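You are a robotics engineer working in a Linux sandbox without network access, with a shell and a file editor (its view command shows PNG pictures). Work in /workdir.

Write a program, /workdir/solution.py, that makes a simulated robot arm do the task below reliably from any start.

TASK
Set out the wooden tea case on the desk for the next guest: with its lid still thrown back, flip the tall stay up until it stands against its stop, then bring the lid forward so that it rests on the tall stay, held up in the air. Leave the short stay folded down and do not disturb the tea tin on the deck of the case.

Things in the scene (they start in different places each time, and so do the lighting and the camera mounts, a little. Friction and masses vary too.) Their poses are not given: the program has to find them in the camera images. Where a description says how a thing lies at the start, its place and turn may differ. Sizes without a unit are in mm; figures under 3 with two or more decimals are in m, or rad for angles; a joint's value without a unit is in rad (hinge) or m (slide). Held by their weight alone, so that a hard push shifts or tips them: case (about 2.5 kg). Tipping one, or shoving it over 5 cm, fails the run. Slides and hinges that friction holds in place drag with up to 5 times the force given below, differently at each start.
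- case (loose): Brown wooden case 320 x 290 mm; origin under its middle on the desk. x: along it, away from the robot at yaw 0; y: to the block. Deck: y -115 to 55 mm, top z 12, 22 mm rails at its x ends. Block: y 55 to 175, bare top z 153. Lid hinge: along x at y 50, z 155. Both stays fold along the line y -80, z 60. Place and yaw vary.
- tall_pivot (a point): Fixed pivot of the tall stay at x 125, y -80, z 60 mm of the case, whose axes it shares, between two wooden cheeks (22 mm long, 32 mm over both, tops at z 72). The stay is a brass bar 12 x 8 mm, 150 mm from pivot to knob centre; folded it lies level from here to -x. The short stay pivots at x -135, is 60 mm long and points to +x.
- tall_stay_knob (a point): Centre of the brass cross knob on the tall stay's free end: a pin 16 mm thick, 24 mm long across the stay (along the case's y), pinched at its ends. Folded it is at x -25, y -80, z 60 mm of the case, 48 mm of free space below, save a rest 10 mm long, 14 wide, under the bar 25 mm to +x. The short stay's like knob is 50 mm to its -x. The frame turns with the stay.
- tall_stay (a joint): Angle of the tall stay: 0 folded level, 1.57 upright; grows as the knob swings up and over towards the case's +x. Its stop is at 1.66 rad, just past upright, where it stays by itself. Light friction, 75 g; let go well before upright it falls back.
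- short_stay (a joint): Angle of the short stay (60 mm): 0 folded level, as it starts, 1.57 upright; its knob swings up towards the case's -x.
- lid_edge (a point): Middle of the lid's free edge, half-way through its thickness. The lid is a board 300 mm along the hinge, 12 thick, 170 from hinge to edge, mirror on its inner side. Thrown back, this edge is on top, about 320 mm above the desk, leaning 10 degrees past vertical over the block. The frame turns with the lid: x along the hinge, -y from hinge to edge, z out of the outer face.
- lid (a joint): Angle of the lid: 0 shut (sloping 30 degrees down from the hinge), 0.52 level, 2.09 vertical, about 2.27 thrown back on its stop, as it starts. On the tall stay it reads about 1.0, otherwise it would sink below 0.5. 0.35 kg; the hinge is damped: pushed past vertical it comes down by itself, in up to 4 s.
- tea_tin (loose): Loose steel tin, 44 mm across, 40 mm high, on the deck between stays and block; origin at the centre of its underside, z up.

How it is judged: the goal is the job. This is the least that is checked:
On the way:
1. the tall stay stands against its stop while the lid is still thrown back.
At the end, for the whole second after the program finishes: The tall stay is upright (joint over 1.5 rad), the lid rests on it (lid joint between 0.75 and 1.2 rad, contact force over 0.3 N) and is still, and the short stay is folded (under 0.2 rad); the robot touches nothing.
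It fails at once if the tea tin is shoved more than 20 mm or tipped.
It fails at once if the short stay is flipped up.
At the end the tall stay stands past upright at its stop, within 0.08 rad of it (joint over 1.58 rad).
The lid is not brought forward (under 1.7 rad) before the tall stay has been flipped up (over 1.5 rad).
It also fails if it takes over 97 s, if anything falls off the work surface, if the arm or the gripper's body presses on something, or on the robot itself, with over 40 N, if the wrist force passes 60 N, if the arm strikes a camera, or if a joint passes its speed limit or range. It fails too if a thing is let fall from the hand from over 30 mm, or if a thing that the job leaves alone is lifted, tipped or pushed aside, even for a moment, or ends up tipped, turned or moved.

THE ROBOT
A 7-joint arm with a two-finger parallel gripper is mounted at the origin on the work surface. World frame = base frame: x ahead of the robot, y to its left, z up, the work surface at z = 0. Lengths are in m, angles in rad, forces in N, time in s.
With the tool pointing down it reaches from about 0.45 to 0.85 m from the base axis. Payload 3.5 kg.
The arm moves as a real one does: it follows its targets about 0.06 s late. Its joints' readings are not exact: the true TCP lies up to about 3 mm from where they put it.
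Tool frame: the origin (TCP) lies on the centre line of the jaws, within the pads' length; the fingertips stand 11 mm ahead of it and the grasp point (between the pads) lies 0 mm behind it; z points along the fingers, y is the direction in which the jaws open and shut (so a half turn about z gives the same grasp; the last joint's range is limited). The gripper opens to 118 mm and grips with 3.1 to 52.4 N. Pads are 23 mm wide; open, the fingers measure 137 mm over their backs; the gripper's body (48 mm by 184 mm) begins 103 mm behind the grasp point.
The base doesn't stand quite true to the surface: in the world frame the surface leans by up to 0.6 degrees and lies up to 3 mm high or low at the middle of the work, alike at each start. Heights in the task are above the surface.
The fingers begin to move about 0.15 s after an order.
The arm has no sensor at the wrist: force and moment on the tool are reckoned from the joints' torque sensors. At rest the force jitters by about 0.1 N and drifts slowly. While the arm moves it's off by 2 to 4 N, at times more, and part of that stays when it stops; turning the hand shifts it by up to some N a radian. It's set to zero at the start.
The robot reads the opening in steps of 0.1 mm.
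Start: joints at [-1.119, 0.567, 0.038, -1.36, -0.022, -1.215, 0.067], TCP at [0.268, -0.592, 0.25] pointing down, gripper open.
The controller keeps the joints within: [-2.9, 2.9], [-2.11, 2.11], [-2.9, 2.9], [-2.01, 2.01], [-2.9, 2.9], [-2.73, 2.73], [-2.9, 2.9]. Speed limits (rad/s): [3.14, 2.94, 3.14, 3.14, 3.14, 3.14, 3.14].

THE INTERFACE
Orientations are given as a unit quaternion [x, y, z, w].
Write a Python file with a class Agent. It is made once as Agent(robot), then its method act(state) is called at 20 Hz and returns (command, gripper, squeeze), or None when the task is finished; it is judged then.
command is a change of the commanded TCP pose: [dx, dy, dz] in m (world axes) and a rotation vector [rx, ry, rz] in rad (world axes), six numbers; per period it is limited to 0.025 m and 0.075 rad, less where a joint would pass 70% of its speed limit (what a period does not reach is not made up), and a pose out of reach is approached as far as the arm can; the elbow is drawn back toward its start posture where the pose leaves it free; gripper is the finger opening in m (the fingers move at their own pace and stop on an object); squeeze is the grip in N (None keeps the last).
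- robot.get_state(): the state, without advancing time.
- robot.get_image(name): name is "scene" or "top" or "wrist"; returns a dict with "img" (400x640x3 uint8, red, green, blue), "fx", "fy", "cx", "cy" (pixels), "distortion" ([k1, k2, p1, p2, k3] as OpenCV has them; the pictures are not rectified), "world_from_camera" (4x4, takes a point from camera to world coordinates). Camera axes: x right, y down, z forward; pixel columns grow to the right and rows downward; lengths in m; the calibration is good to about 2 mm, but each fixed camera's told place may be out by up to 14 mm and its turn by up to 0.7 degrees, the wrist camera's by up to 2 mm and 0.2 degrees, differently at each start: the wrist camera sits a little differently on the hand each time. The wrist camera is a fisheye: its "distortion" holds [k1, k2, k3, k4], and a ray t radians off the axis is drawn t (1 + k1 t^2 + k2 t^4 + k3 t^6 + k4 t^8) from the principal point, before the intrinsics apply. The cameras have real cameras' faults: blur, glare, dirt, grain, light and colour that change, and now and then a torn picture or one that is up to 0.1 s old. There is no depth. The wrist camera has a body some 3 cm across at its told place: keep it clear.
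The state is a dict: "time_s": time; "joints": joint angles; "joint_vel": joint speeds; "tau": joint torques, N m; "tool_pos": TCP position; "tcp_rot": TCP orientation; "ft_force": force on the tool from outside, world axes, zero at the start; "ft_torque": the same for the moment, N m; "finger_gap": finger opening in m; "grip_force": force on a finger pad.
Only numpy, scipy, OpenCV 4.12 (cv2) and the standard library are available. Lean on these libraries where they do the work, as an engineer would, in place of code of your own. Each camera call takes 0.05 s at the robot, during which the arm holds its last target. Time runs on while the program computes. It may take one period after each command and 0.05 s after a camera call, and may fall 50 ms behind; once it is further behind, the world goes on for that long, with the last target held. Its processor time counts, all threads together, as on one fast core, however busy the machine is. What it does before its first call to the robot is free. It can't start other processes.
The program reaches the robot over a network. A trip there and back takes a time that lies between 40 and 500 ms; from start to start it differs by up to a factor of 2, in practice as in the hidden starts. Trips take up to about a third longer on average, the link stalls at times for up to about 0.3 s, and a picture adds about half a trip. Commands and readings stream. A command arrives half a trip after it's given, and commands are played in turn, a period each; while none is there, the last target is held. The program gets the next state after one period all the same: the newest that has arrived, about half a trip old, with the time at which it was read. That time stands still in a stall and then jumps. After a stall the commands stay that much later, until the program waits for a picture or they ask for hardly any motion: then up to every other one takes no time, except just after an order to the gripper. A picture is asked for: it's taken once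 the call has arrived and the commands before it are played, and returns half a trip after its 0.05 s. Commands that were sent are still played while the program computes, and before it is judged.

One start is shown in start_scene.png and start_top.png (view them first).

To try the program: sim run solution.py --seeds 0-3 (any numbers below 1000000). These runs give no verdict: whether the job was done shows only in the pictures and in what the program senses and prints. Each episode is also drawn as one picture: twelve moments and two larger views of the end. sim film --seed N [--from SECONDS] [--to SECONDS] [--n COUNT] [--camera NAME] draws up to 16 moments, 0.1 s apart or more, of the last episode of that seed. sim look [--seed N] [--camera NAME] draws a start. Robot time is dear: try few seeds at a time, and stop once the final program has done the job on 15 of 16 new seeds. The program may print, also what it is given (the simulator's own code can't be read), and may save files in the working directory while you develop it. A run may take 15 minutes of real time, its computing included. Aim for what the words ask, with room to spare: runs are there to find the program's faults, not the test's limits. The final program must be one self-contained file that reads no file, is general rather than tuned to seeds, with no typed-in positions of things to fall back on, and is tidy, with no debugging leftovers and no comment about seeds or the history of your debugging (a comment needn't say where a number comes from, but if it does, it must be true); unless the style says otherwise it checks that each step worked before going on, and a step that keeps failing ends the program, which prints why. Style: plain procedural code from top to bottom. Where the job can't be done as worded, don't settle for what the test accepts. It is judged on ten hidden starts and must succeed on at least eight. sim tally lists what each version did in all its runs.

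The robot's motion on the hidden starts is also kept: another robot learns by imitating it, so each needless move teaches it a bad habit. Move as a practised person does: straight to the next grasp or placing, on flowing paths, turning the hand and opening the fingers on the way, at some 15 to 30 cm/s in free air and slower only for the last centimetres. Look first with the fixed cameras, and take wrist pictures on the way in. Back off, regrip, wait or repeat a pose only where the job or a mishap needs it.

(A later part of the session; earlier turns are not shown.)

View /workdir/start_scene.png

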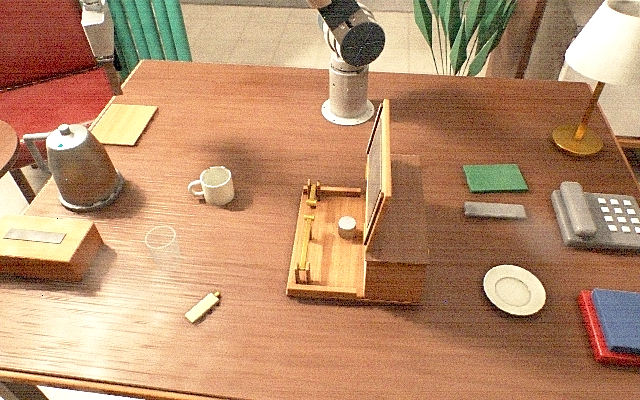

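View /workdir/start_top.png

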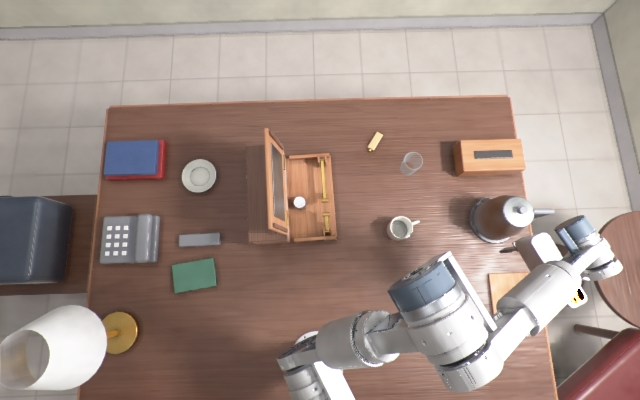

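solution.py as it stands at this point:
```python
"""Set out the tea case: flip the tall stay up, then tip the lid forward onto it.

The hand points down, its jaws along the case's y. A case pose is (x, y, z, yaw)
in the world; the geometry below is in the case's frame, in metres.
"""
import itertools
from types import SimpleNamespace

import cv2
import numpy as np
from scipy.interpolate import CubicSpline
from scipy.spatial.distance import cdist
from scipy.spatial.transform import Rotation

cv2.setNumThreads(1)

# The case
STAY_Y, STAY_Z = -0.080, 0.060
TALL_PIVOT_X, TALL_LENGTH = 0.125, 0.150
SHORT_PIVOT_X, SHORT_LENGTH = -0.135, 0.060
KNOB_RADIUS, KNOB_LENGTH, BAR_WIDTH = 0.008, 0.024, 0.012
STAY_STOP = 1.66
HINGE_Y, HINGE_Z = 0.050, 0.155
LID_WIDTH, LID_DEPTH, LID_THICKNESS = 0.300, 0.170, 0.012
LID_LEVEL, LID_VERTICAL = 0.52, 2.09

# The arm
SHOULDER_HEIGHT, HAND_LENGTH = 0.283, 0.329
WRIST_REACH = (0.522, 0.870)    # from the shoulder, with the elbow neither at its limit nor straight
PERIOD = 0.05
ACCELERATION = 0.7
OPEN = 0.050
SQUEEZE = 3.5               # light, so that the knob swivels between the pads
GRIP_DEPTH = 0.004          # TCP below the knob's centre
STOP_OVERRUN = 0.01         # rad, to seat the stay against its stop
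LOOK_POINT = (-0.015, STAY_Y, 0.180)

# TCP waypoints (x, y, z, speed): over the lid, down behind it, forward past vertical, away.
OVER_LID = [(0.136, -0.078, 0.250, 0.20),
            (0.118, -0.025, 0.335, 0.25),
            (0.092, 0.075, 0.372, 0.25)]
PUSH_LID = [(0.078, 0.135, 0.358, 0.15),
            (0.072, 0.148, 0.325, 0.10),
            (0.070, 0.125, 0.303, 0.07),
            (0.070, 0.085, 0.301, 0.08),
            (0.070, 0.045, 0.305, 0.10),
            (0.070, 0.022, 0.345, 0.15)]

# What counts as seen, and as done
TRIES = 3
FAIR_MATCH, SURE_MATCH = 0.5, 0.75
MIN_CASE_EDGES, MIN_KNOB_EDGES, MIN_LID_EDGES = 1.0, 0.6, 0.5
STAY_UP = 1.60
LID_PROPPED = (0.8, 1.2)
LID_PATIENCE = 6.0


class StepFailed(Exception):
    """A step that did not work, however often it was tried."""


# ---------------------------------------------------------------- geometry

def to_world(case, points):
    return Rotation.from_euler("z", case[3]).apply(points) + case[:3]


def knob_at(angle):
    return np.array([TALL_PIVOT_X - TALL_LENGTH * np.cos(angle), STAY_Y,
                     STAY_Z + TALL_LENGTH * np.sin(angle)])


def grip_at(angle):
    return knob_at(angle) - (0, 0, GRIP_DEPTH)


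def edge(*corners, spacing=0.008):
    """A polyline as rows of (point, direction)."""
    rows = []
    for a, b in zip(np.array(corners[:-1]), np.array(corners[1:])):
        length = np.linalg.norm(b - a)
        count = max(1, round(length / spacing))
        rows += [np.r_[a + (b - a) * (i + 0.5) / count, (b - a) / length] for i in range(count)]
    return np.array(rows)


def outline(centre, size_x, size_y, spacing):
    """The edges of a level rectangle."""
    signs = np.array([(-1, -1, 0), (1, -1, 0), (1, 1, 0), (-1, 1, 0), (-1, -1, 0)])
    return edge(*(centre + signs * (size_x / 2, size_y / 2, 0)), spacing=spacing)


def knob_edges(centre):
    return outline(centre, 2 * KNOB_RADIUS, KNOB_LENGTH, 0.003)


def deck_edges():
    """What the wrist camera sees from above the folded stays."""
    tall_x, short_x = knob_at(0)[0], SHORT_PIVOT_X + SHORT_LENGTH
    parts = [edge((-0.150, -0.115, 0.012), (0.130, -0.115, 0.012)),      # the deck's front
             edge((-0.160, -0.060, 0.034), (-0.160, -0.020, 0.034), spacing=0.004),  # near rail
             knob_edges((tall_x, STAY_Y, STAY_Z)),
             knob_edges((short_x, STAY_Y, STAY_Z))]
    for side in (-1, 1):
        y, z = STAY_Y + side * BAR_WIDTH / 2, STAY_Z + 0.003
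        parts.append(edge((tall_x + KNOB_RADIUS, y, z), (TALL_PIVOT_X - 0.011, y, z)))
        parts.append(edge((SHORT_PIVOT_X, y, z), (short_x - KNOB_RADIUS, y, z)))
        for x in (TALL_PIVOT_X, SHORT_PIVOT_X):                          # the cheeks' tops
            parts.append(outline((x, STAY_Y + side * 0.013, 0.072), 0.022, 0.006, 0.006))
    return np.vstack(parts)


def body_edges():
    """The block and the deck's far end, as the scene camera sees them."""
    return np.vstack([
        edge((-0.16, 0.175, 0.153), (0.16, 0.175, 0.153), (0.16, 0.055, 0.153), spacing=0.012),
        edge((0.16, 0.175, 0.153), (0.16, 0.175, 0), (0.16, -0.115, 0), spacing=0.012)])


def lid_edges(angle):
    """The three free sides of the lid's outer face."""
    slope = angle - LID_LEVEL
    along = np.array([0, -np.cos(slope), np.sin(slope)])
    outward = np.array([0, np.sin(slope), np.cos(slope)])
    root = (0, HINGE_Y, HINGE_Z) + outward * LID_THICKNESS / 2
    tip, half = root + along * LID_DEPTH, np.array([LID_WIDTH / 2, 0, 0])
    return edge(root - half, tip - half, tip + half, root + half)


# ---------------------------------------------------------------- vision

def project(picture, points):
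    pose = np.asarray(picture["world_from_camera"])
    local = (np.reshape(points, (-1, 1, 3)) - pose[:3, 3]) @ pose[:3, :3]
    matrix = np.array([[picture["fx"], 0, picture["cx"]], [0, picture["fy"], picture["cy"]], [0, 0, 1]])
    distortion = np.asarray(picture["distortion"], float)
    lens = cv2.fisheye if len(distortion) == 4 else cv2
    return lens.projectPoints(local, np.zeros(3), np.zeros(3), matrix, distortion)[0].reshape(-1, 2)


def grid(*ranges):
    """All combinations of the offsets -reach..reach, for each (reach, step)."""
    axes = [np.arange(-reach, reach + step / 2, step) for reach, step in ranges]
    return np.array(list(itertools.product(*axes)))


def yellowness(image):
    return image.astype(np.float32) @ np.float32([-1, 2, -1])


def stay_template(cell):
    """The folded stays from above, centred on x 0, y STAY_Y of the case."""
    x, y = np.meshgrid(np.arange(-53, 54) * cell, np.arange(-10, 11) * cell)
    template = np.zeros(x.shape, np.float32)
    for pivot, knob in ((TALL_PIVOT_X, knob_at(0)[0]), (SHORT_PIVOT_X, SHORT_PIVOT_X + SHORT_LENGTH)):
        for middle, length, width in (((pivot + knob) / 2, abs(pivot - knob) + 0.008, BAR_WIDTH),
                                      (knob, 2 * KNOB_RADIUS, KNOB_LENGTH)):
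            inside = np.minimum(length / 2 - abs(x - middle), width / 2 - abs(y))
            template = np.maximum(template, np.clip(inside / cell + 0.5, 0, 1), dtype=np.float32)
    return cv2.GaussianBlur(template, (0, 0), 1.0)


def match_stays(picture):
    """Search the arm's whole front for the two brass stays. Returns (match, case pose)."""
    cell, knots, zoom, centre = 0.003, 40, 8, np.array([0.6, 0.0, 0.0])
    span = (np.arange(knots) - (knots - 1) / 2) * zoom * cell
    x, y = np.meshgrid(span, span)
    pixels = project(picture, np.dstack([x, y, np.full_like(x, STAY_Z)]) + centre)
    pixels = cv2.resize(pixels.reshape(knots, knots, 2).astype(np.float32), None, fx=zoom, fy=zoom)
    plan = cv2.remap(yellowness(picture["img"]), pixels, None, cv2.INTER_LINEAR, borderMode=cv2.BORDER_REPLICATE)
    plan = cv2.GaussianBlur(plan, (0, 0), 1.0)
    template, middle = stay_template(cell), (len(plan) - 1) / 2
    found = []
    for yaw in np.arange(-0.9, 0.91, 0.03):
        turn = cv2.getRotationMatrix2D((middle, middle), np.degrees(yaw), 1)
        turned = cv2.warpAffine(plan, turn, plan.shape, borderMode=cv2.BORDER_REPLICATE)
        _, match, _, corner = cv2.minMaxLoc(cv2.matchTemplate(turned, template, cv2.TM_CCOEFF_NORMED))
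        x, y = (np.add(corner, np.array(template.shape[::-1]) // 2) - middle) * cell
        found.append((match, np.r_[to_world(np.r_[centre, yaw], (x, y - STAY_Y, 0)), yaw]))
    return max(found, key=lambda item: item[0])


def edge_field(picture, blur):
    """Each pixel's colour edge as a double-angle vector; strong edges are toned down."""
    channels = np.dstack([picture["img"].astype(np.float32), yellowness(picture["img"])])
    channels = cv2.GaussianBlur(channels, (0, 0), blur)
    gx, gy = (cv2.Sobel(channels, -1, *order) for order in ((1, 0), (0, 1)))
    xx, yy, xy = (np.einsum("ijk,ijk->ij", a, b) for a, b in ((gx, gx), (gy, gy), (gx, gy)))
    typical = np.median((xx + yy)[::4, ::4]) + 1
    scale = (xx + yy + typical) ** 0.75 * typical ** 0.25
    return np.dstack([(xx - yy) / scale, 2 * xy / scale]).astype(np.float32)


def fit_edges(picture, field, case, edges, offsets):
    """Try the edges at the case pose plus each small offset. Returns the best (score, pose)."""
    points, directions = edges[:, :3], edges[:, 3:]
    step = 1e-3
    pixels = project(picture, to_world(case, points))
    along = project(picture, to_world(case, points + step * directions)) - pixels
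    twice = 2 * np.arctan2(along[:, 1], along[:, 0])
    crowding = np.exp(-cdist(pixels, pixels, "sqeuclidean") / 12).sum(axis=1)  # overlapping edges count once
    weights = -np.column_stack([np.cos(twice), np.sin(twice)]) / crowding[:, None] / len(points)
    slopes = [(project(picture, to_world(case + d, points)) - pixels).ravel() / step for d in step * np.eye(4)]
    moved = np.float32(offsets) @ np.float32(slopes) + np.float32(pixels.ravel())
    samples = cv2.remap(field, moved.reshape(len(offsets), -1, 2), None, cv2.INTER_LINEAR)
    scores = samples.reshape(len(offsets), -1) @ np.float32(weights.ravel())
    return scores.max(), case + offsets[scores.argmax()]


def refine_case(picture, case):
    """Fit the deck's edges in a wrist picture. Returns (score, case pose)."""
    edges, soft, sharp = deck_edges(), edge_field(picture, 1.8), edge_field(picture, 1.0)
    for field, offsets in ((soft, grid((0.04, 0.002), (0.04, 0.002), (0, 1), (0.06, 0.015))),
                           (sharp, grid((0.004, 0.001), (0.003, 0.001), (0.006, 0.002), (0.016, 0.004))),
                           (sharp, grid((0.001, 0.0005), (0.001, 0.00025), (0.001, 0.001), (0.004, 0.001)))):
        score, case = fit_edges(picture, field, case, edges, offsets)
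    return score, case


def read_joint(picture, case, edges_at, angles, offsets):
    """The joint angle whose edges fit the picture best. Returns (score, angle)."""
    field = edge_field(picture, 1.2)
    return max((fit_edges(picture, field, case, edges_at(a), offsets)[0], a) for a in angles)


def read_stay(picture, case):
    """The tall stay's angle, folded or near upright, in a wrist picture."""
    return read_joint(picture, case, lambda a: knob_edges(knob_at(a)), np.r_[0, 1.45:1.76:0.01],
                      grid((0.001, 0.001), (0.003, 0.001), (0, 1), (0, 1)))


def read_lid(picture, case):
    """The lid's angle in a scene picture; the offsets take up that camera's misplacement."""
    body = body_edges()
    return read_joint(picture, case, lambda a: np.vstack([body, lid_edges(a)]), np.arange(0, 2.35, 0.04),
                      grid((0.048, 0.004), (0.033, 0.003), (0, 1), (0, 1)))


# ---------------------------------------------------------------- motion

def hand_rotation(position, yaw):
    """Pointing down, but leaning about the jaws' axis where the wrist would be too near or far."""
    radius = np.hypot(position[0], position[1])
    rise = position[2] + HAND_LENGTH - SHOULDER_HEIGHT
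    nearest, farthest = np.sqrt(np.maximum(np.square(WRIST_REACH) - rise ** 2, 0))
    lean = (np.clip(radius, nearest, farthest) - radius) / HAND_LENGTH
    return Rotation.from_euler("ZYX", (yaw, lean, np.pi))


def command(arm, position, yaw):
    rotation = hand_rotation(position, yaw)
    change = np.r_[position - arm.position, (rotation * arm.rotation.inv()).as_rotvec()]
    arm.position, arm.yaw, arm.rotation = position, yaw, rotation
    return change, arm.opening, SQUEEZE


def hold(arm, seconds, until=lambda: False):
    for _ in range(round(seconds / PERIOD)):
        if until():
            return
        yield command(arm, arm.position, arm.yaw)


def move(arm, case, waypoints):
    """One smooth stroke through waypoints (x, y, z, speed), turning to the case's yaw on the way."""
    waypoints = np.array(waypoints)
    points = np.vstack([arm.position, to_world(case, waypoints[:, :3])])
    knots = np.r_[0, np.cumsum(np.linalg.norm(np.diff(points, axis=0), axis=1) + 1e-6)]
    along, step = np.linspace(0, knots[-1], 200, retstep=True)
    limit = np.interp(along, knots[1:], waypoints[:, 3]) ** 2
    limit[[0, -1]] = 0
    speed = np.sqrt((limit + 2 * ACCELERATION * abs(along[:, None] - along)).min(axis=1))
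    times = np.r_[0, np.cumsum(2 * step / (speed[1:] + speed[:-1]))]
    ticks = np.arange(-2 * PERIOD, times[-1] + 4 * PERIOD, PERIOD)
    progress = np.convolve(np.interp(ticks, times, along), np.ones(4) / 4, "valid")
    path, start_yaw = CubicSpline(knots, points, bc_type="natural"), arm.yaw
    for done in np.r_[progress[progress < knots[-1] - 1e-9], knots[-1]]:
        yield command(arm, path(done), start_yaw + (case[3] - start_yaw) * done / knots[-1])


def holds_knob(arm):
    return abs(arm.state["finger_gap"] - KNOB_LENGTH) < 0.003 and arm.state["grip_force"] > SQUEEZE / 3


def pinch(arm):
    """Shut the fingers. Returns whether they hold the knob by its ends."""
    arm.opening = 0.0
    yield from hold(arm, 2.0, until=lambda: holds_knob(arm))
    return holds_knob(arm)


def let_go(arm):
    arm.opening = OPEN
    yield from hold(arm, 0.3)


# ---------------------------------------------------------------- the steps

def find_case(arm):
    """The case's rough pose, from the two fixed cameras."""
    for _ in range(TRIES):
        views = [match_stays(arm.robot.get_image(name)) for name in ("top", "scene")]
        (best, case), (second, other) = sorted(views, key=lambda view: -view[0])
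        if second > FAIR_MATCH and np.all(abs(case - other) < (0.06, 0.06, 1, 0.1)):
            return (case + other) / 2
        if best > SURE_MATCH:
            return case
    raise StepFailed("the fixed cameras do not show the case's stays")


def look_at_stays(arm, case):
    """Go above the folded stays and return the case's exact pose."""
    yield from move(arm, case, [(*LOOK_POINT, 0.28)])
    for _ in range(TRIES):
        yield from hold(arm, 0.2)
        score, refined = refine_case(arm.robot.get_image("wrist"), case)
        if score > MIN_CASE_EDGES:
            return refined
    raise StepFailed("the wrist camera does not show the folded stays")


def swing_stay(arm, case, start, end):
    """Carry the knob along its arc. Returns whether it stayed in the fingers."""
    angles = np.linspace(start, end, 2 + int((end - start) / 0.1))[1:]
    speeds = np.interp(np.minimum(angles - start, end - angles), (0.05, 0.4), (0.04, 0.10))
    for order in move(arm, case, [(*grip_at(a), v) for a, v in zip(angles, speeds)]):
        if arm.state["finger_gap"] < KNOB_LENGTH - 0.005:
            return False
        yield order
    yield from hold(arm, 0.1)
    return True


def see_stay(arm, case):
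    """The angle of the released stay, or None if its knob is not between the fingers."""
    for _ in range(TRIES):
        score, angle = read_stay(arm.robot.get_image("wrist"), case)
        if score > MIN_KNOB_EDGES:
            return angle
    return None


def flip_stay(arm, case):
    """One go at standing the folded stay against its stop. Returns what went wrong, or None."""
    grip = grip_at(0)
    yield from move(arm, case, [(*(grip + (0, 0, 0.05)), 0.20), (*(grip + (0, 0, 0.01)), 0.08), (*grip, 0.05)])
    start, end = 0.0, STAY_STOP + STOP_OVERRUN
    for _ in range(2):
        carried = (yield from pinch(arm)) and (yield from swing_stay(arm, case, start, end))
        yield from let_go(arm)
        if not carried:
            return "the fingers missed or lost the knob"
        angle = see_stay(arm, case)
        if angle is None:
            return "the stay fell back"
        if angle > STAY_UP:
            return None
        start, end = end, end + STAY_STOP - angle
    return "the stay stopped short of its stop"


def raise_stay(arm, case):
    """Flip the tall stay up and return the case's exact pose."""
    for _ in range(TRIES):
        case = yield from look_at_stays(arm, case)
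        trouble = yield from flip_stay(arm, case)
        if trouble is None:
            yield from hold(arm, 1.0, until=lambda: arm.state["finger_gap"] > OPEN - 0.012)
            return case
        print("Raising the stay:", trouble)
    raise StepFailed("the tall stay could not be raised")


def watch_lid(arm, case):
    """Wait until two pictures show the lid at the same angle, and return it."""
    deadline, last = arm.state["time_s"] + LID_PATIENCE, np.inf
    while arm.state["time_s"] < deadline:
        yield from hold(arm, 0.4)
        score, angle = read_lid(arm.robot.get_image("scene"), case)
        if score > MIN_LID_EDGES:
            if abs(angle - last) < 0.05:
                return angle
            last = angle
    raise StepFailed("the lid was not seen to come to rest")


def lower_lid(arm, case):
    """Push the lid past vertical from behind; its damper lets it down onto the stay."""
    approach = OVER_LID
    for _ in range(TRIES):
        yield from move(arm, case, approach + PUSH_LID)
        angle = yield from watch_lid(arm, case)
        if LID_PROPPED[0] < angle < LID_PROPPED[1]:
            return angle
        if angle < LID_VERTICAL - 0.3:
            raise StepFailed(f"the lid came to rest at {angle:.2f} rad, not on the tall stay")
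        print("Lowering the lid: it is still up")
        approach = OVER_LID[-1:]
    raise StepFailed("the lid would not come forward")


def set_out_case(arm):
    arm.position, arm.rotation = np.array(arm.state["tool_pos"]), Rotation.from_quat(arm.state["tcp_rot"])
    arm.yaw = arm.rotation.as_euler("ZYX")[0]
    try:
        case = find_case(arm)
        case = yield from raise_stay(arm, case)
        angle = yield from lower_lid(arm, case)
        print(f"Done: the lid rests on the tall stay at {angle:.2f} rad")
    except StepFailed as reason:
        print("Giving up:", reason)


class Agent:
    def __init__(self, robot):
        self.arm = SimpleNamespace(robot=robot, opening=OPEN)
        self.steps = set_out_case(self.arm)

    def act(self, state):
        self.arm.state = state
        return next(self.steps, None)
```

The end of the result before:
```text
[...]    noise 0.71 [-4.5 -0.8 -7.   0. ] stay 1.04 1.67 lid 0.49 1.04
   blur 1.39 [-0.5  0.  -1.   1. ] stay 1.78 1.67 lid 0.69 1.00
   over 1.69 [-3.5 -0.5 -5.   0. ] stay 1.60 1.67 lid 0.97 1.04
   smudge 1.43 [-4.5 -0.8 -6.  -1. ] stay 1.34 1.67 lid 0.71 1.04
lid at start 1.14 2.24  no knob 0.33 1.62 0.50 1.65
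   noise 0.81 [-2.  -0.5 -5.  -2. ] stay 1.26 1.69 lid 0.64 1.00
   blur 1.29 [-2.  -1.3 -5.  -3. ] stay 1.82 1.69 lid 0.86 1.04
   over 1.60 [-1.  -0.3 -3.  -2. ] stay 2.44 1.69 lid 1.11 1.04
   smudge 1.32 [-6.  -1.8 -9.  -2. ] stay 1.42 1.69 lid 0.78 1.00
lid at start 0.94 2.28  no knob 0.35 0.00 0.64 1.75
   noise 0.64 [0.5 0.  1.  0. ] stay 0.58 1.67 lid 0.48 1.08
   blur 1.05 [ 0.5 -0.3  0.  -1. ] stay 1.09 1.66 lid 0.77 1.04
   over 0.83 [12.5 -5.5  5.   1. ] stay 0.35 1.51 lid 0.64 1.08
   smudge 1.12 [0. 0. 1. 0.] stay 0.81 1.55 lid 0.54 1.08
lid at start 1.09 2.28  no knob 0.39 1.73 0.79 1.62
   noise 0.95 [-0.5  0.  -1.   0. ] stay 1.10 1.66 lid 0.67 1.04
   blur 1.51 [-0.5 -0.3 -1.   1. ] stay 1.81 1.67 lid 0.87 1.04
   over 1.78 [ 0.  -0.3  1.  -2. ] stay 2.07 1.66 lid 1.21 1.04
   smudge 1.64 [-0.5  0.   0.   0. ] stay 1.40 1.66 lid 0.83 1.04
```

```bash
cd /workdir; python3 - <<'E'
s=open('solution.py').read()
def rep(a,b):
    global s
    assert s.count(a)==1,a
    s=s.replace(a,b)
rep("FAIR_MATCH, SURE_MATCH = 0.5, 0.75","FAIR_MATCH, SURE_MATCH = 0.5, 0.75      # correlation with the stays' template")
rep("MIN_CASE_EDGES, MIN_KNOB_EDGES, MIN_LID_EDGES = 1.0, 0.6, 0.5","FAIR_EDGES, SURE_EDGES = 0.4, 1.1       # edge strength, relative to the picture's texture")
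rep('''def look_at_stays(arm, case):''','''def read_wrist(arm, read, case):
    """A wrist picture's (score, reading); an unclear picture is taken again."""
    readings = []
    for _ in range(TRIES):
        readings.append(read(arm.robot.get_image("wrist"), case))
        if readings[-1][0] > SURE_EDGES:
            break
    return max(readings, key=lambda reading: reading[0])


def look_at_stays(arm, case):''')
rep('''    for _ in range(TRIES):
        yield from hold(arm, 0.2)
        score, refined = refine_case(arm.robot.get_image("wrist"), case)
        if score > MIN_CASE_EDGES:
            return refined
    raise StepFailed("the wrist camera does not show the folded stays")
''','''    yield from hold(arm, 0.2)
    score, case = read_wrist(arm, refine_case, case)
    if score < (FAIR_EDGES + SURE_EDGES) / 2:
        raise StepFailed("the wrist camera does not show the folded stays")
    return case
''')
a=s.index("def see_stay");b=s.index("def flip_stay");s=s[:a]+s[b:]
rep('''        angle = see_stay(arm, case)
        if angle is None:
            return "the stay fell back"
        if angle > STAY_UP:
            return None
''','''        score, angle = read_wrist(arm, read_stay, case)
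        if score < SURE_EDGES:
            print("Raising the stay: unclear pictures, but the fingers held the knob up to the stop")
            return None
        if angle > STAY_UP:
            return None
        if angle == 0:
            return "the stay fell back"
''')
rep("score > MIN_LID_EDGES","score > FAIR_EDGES")
rep("(FAIR_EDGES + SURE_EDGES) / 2","FAIR_DECK_EDGES")
rep("FAIR_EDGES, SURE_EDGES = 0.4, 1.1       # edge strength, relative to the picture's texture","SURE_EDGES = 1.1                        # edge strength, relative to the picture's texture\nFAIR_DECK_EDGES, FAIR_LID_EDGES = 0.65, 0.4")
rep("score > FAIR_EDGES","score > FAIR_LID_EDGES")
open('solution.py','w').write(s)
E
cat > dev/f1.py <<'E'

_n={'p':0,'m':0}
_move=move
def move(arm,case,w):
    w=np.array(w)
    if len(w)==3 and w[-1,2]<.06:
        _n['p']+=1
        if _n['p']==1: w[:,2]+=.035
    if w[-1,2]==.345:
        _n['m']+=1
        if _n['m']==1: w[3:-1,2]=.36
    return _move(arm,case,w)
_sw=swing_stay
def swing_stay(arm,case,a,b):
    _n['s']=_n.get('s',0)+1
    return _sw(arm,case,a,1.2 if _n['s']==1 else b)
E
cat solution.py dev/log_tail.py dev/f1.py > dev/d.py; sim run dev/d.py --seeds 4-5;  sim tally
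```

```text
seed 4: ran (31.08 s, 0.57 s of it while the program computed)
  peaks (forces smoothed over 0.04 s; joint_speed as a share of its limit): {'wrist_N': 6.81, 'joint_speed': 0.24}
  printed:
    match_stays 0.00 0.95 [0.5598 0.117  0.     0.27  ]
    match_stays 0.00 0.67 [0.2497 0.3255 0.     0.3   ]
    refine_case 4.49 2.03 [ 0.5653  0.1135 -0.003   0.277 ]
    Raising the stay: the fingers missed or lost the knob
    refine_case 9.89 1.97 [ 0.5638  0.1135 -0.005   0.278 ]
    read_stay 15.82 1.41 1.71
    read_lid 20.74 0.93 2.24
    read_lid 21.95 0.92 2.24
    Lowering the lid: it is still up
    read_lid 26.21 1.04 0.76
    read_lid 27.47 1.26 0.08
    read_lid 28.70 1.26 0.08
    Giving up: the lid came to rest at 0.08 rad, not on the tall stay
seed 5: ran (29.79 s, 0.76 s of it while the program computed)
  peaks (forces smoothed over 0.04 s; joint_speed as a share of its limit): {'wrist_N': 8.03, 'joint_speed': 0.26}
  printed:
    match_stays 0.00 0.95 [ 0.606  -0.0052  0.     -0.39  ]
    match_stays 0.00 0.90 [ 0.6002 -0.0123  0.     -0.36  ]
    refine_case 4.19 2.17 [ 0.6076 -0.0063  0.001  -0.385 ]
    Raising the stay: the fingers missed or lost the knob
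    refine_case 9.36 2.18 [ 0.6076 -0.0063  0.001  -0.386 ]
    read_stay 15.19 1.29 1.69
    read_lid 20.01 0.58 2.28
    read_lid 21.16 0.58 2.28
    Lowering the lid: it is still up
    read_lid 25.36 0.79 0.6
    read_lid 26.48 0.90 0.04
    read_lid 27.55 0.92 0.04
    Giving up: the lid came to rest at 0.04 rad, not on the tall stay
seed 4 drawn, picture: /workdir/pics/film_16_4.png
seed 5 drawn, picture: /workdir/pics/film_16_5.png
2 run
version 1, dev/grab.py: 8 runs, on seeds 0-7; peak wrist force 0 N, highest fall 0 mm, largest shift of a thing to be left alone 0 mm
version 2, dev/p1.py: 2 runs, on seeds 0-1; peak wrist force 9 N, highest fall 0 mm, largest shift of a thing to be left alone 4 mm
version 3, dev/d.py: 4 runs, on seeds 0-3; peak wrist force 9 N, highest fall 0 mm, largest shift of a thing to be left alone 2 mm
version 4, dev/d.py: 2 runs, on seeds 4-5; peak wrist force 8 N, highest fall 0 mm, largest shift of a thing to be left alone 3 mm
The program as it stands hasn't run.
```

```bash
cd /workdir; cat > dev/s.py <<'E'
import sys;sys.path.insert(0,'.')
from solution import *
import pickle,glob
t=[]
for f in sorted(glob.glob('data/r_*.pkl'))[-6:]:
    L=pickle.load(open(f,'rb'));_,p,(c,),(s,a)=[e for e in L['im'] if e[0]=='read_stay'][0]
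    I=p['img'][...,::-1].copy()
    for an in(0,1.2,a):
      for q in project(p,to_world(c,knob_edges(knob_at(an))[:,:3])): cv2.circle(I,tuple(q.round().astype(int)),1,(255,255,0),-1)
    t.append(I)
cv2.imwrite('pics/t.png',np.vstack([np.hstack(t[:3]),np.hstack(t[3:])]))
E
python3 dev/s.py
```

View /workdir/pics/t.png

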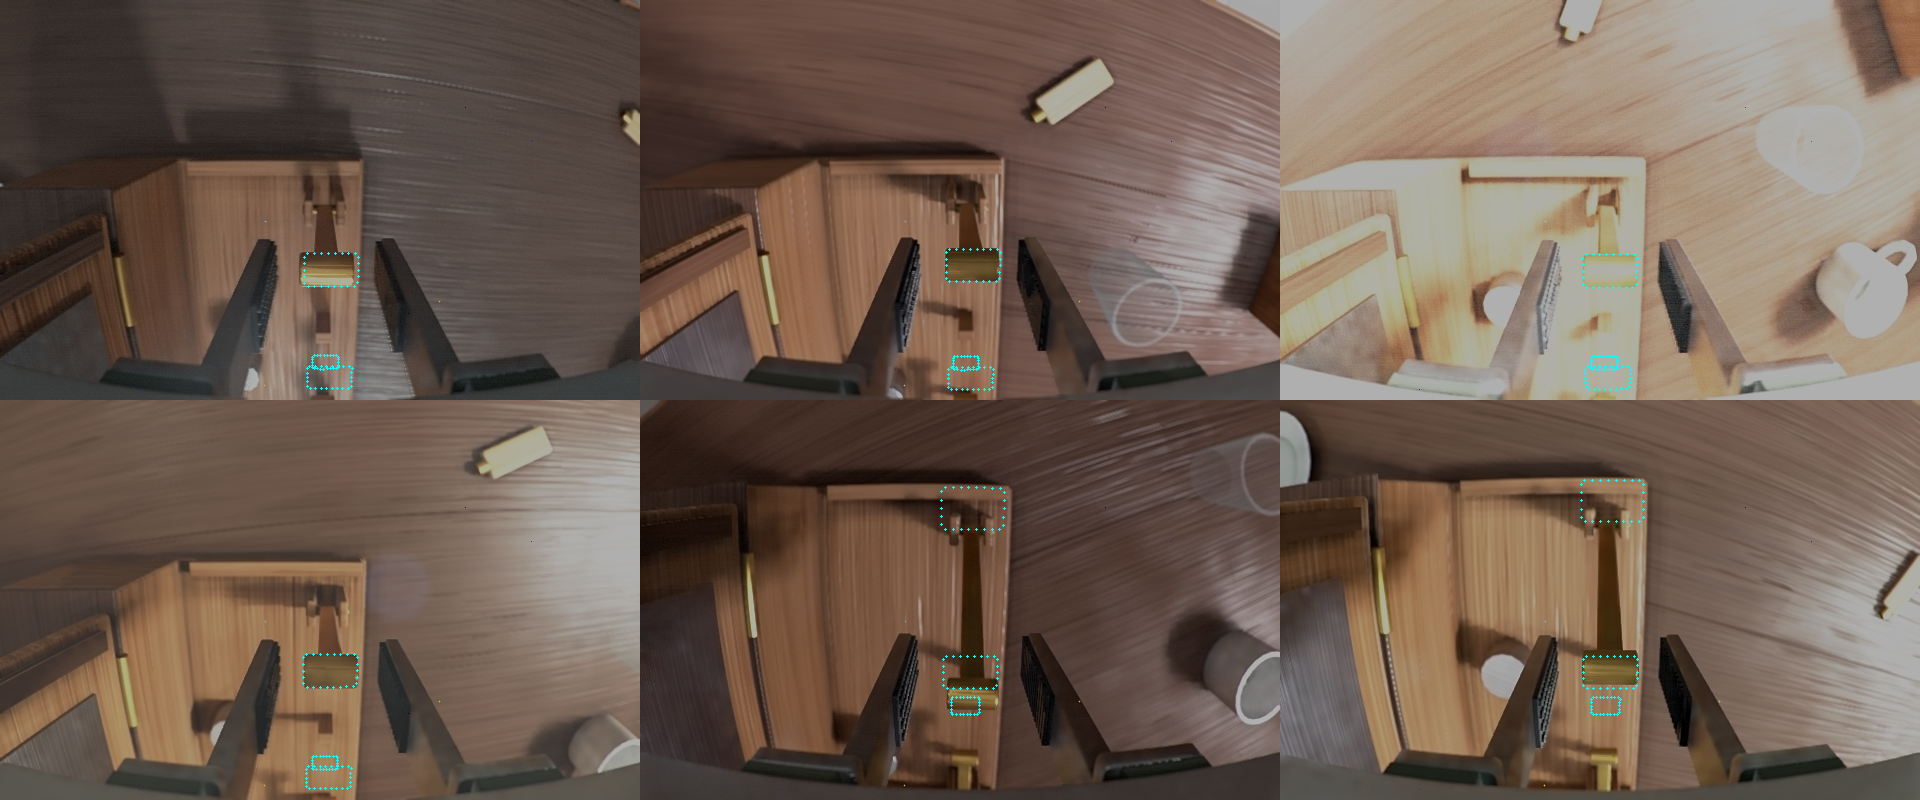

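```bash
cd /workdir; python3 - <<'E'
s=open('solution.py').read()
def rep(a,b):
    global s
    assert s.count(a)==1,a
    s=s.replace(a,b)
rep("The tall stay's angle, folded or near upright, in a wrist picture.","The tall stay's angle in a wrist picture.")
rep("np.r_[0, 1.45:1.76:0.01]","np.arange(0, 1.76, 0.015)")
rep("if angle == 0:","if angle < STAY_FALLING:")
rep("STAY_UP = 1.60","STAY_FALLING, STAY_UP = 1.50, 1.61")
open('solution.py','w').write(s)
E
cat > dev/s2.py <<'E'
exec(open('dev/n.py').read().split('for f in')[0])
import time
for f in sorted(glob.glob('data/r_*.pkl'))[-6:]:
    L=pickle.load(open(f,'rb'));_,p,(c,),(s,a)=[e for e in L['im'] if e[0]=='read_stay'][0]
    t=time.time();print(['%.2f %.2f'%read_stay(aug(p,k),c) for k in('','noise','blur','over','smudge')],(time.time()-t)/5)
E
python3 dev/s2.py; cat solution.py dev/log_tail.py dev/f1.py > dev/d.py; sim run dev/d.py --seeds 4
cat > dev/f2.py <<'E'

_n={'s':0}
_sw=swing_stay
def swing_stay(arm,case,a,b):
    _n['s']+=1
    return _sw(arm,case,a,b)
STOP_OVERRUN=-.11
E
cat solution.py dev/log_tail.py dev/f2.py > dev/d2.py; sim run dev/d2.py --seeds 6
```

```text
['2.74 1.67', '1.00 1.67', '1.72 1.67', '1.59 1.67', '1.29 1.67'] 0.3017136096954346
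['2.34 1.69', '1.04 1.69', '1.75 1.69', '2.14 1.69', '1.19 1.69'] 0.2977499485015869
['1.65 1.67', '0.60 1.67', '1.12 1.67', '0.29 1.51', '0.75 1.67'] 0.32860527038574217
['2.58 1.67', '1.01 1.67', '1.75 1.67', '1.99 1.67', '1.29 1.67'] 0.20724139213562012
['1.66 1.09', '0.66 1.19', '0.96 1.08', '1.49 1.09', '1.10 1.69'] 0.32019848823547364
['2.08 1.23', '0.99 1.23', '1.53 1.23', '2.04 1.23', '1.34 1.72'] 0.27799239158630373
seed 4: ran (23.88 s, 0.38 s of it while the program computed)
  peaks (forces smoothed over 0.04 s; joint_speed as a share of its limit): {'wrist_N': 6.93, 'joint_speed': 0.2}
  printed:
    match_stays 0.00 0.95 [0.5598 0.117  0.     0.27  ]
    match_stays 0.00 0.67 [0.2497 0.3255 0.     0.3   ]
    refine_case 4.53 2.04 [ 0.5653  0.1135 -0.003   0.278 ]
    Raising the stay: the fingers missed or lost the knob
    refine_case 10.01 1.95 [ 0.5638  0.1135 -0.005   0.279 ]
    read_stay 15.98 2.09 1.23
    Raising the stay: the stay fell back
    refine_case 17.83 1.46 [ 0.5643  0.1145 -0.001   0.277 ]
    Raising the stay: the fingers missed or lost the knob
    Giving up: the tall stay could not be raised
seed 4 drawn, picture: /workdir/pics/film_17_4.png
1 run
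seed 6: ran (19.52 s, 0.44 s of it while the program computed)
  peaks (forces smoothed over 0.04 s; joint_speed as a share of its limit): {'wrist_N': 9.16, 'joint_speed': 0.16}
  printed:
    match_stays 0.00 0.90 [ 0.5997  0.0722  0.     -0.27  ]
    match_stays 0.00 0.77 [ 0.6092  0.0727  0.     -0.27  ]
    refine_case 4.04 1.82 [ 0.598   0.0722 -0.003  -0.274 ]
    read_stay 10.22 2.02 1.545
    read_stay 11.78 2.13 1.635
    read_lid 16.60 1.29 1.04
    read_lid 17.52 1.28 1.04
    Done: the lid rests on the tall stay at 1.04 rad
seed 6 drawn, picture: /workdir/pics/film_18_6.png
1 run
```

```bash
cd /workdir; sim film --seed 4 --from 15.5 --to 23.5 --n 16 --camera wrist
```

```text
picture: /workdir/pics/part_1_4.png
```

View /workdir/pics/part_1_4.png

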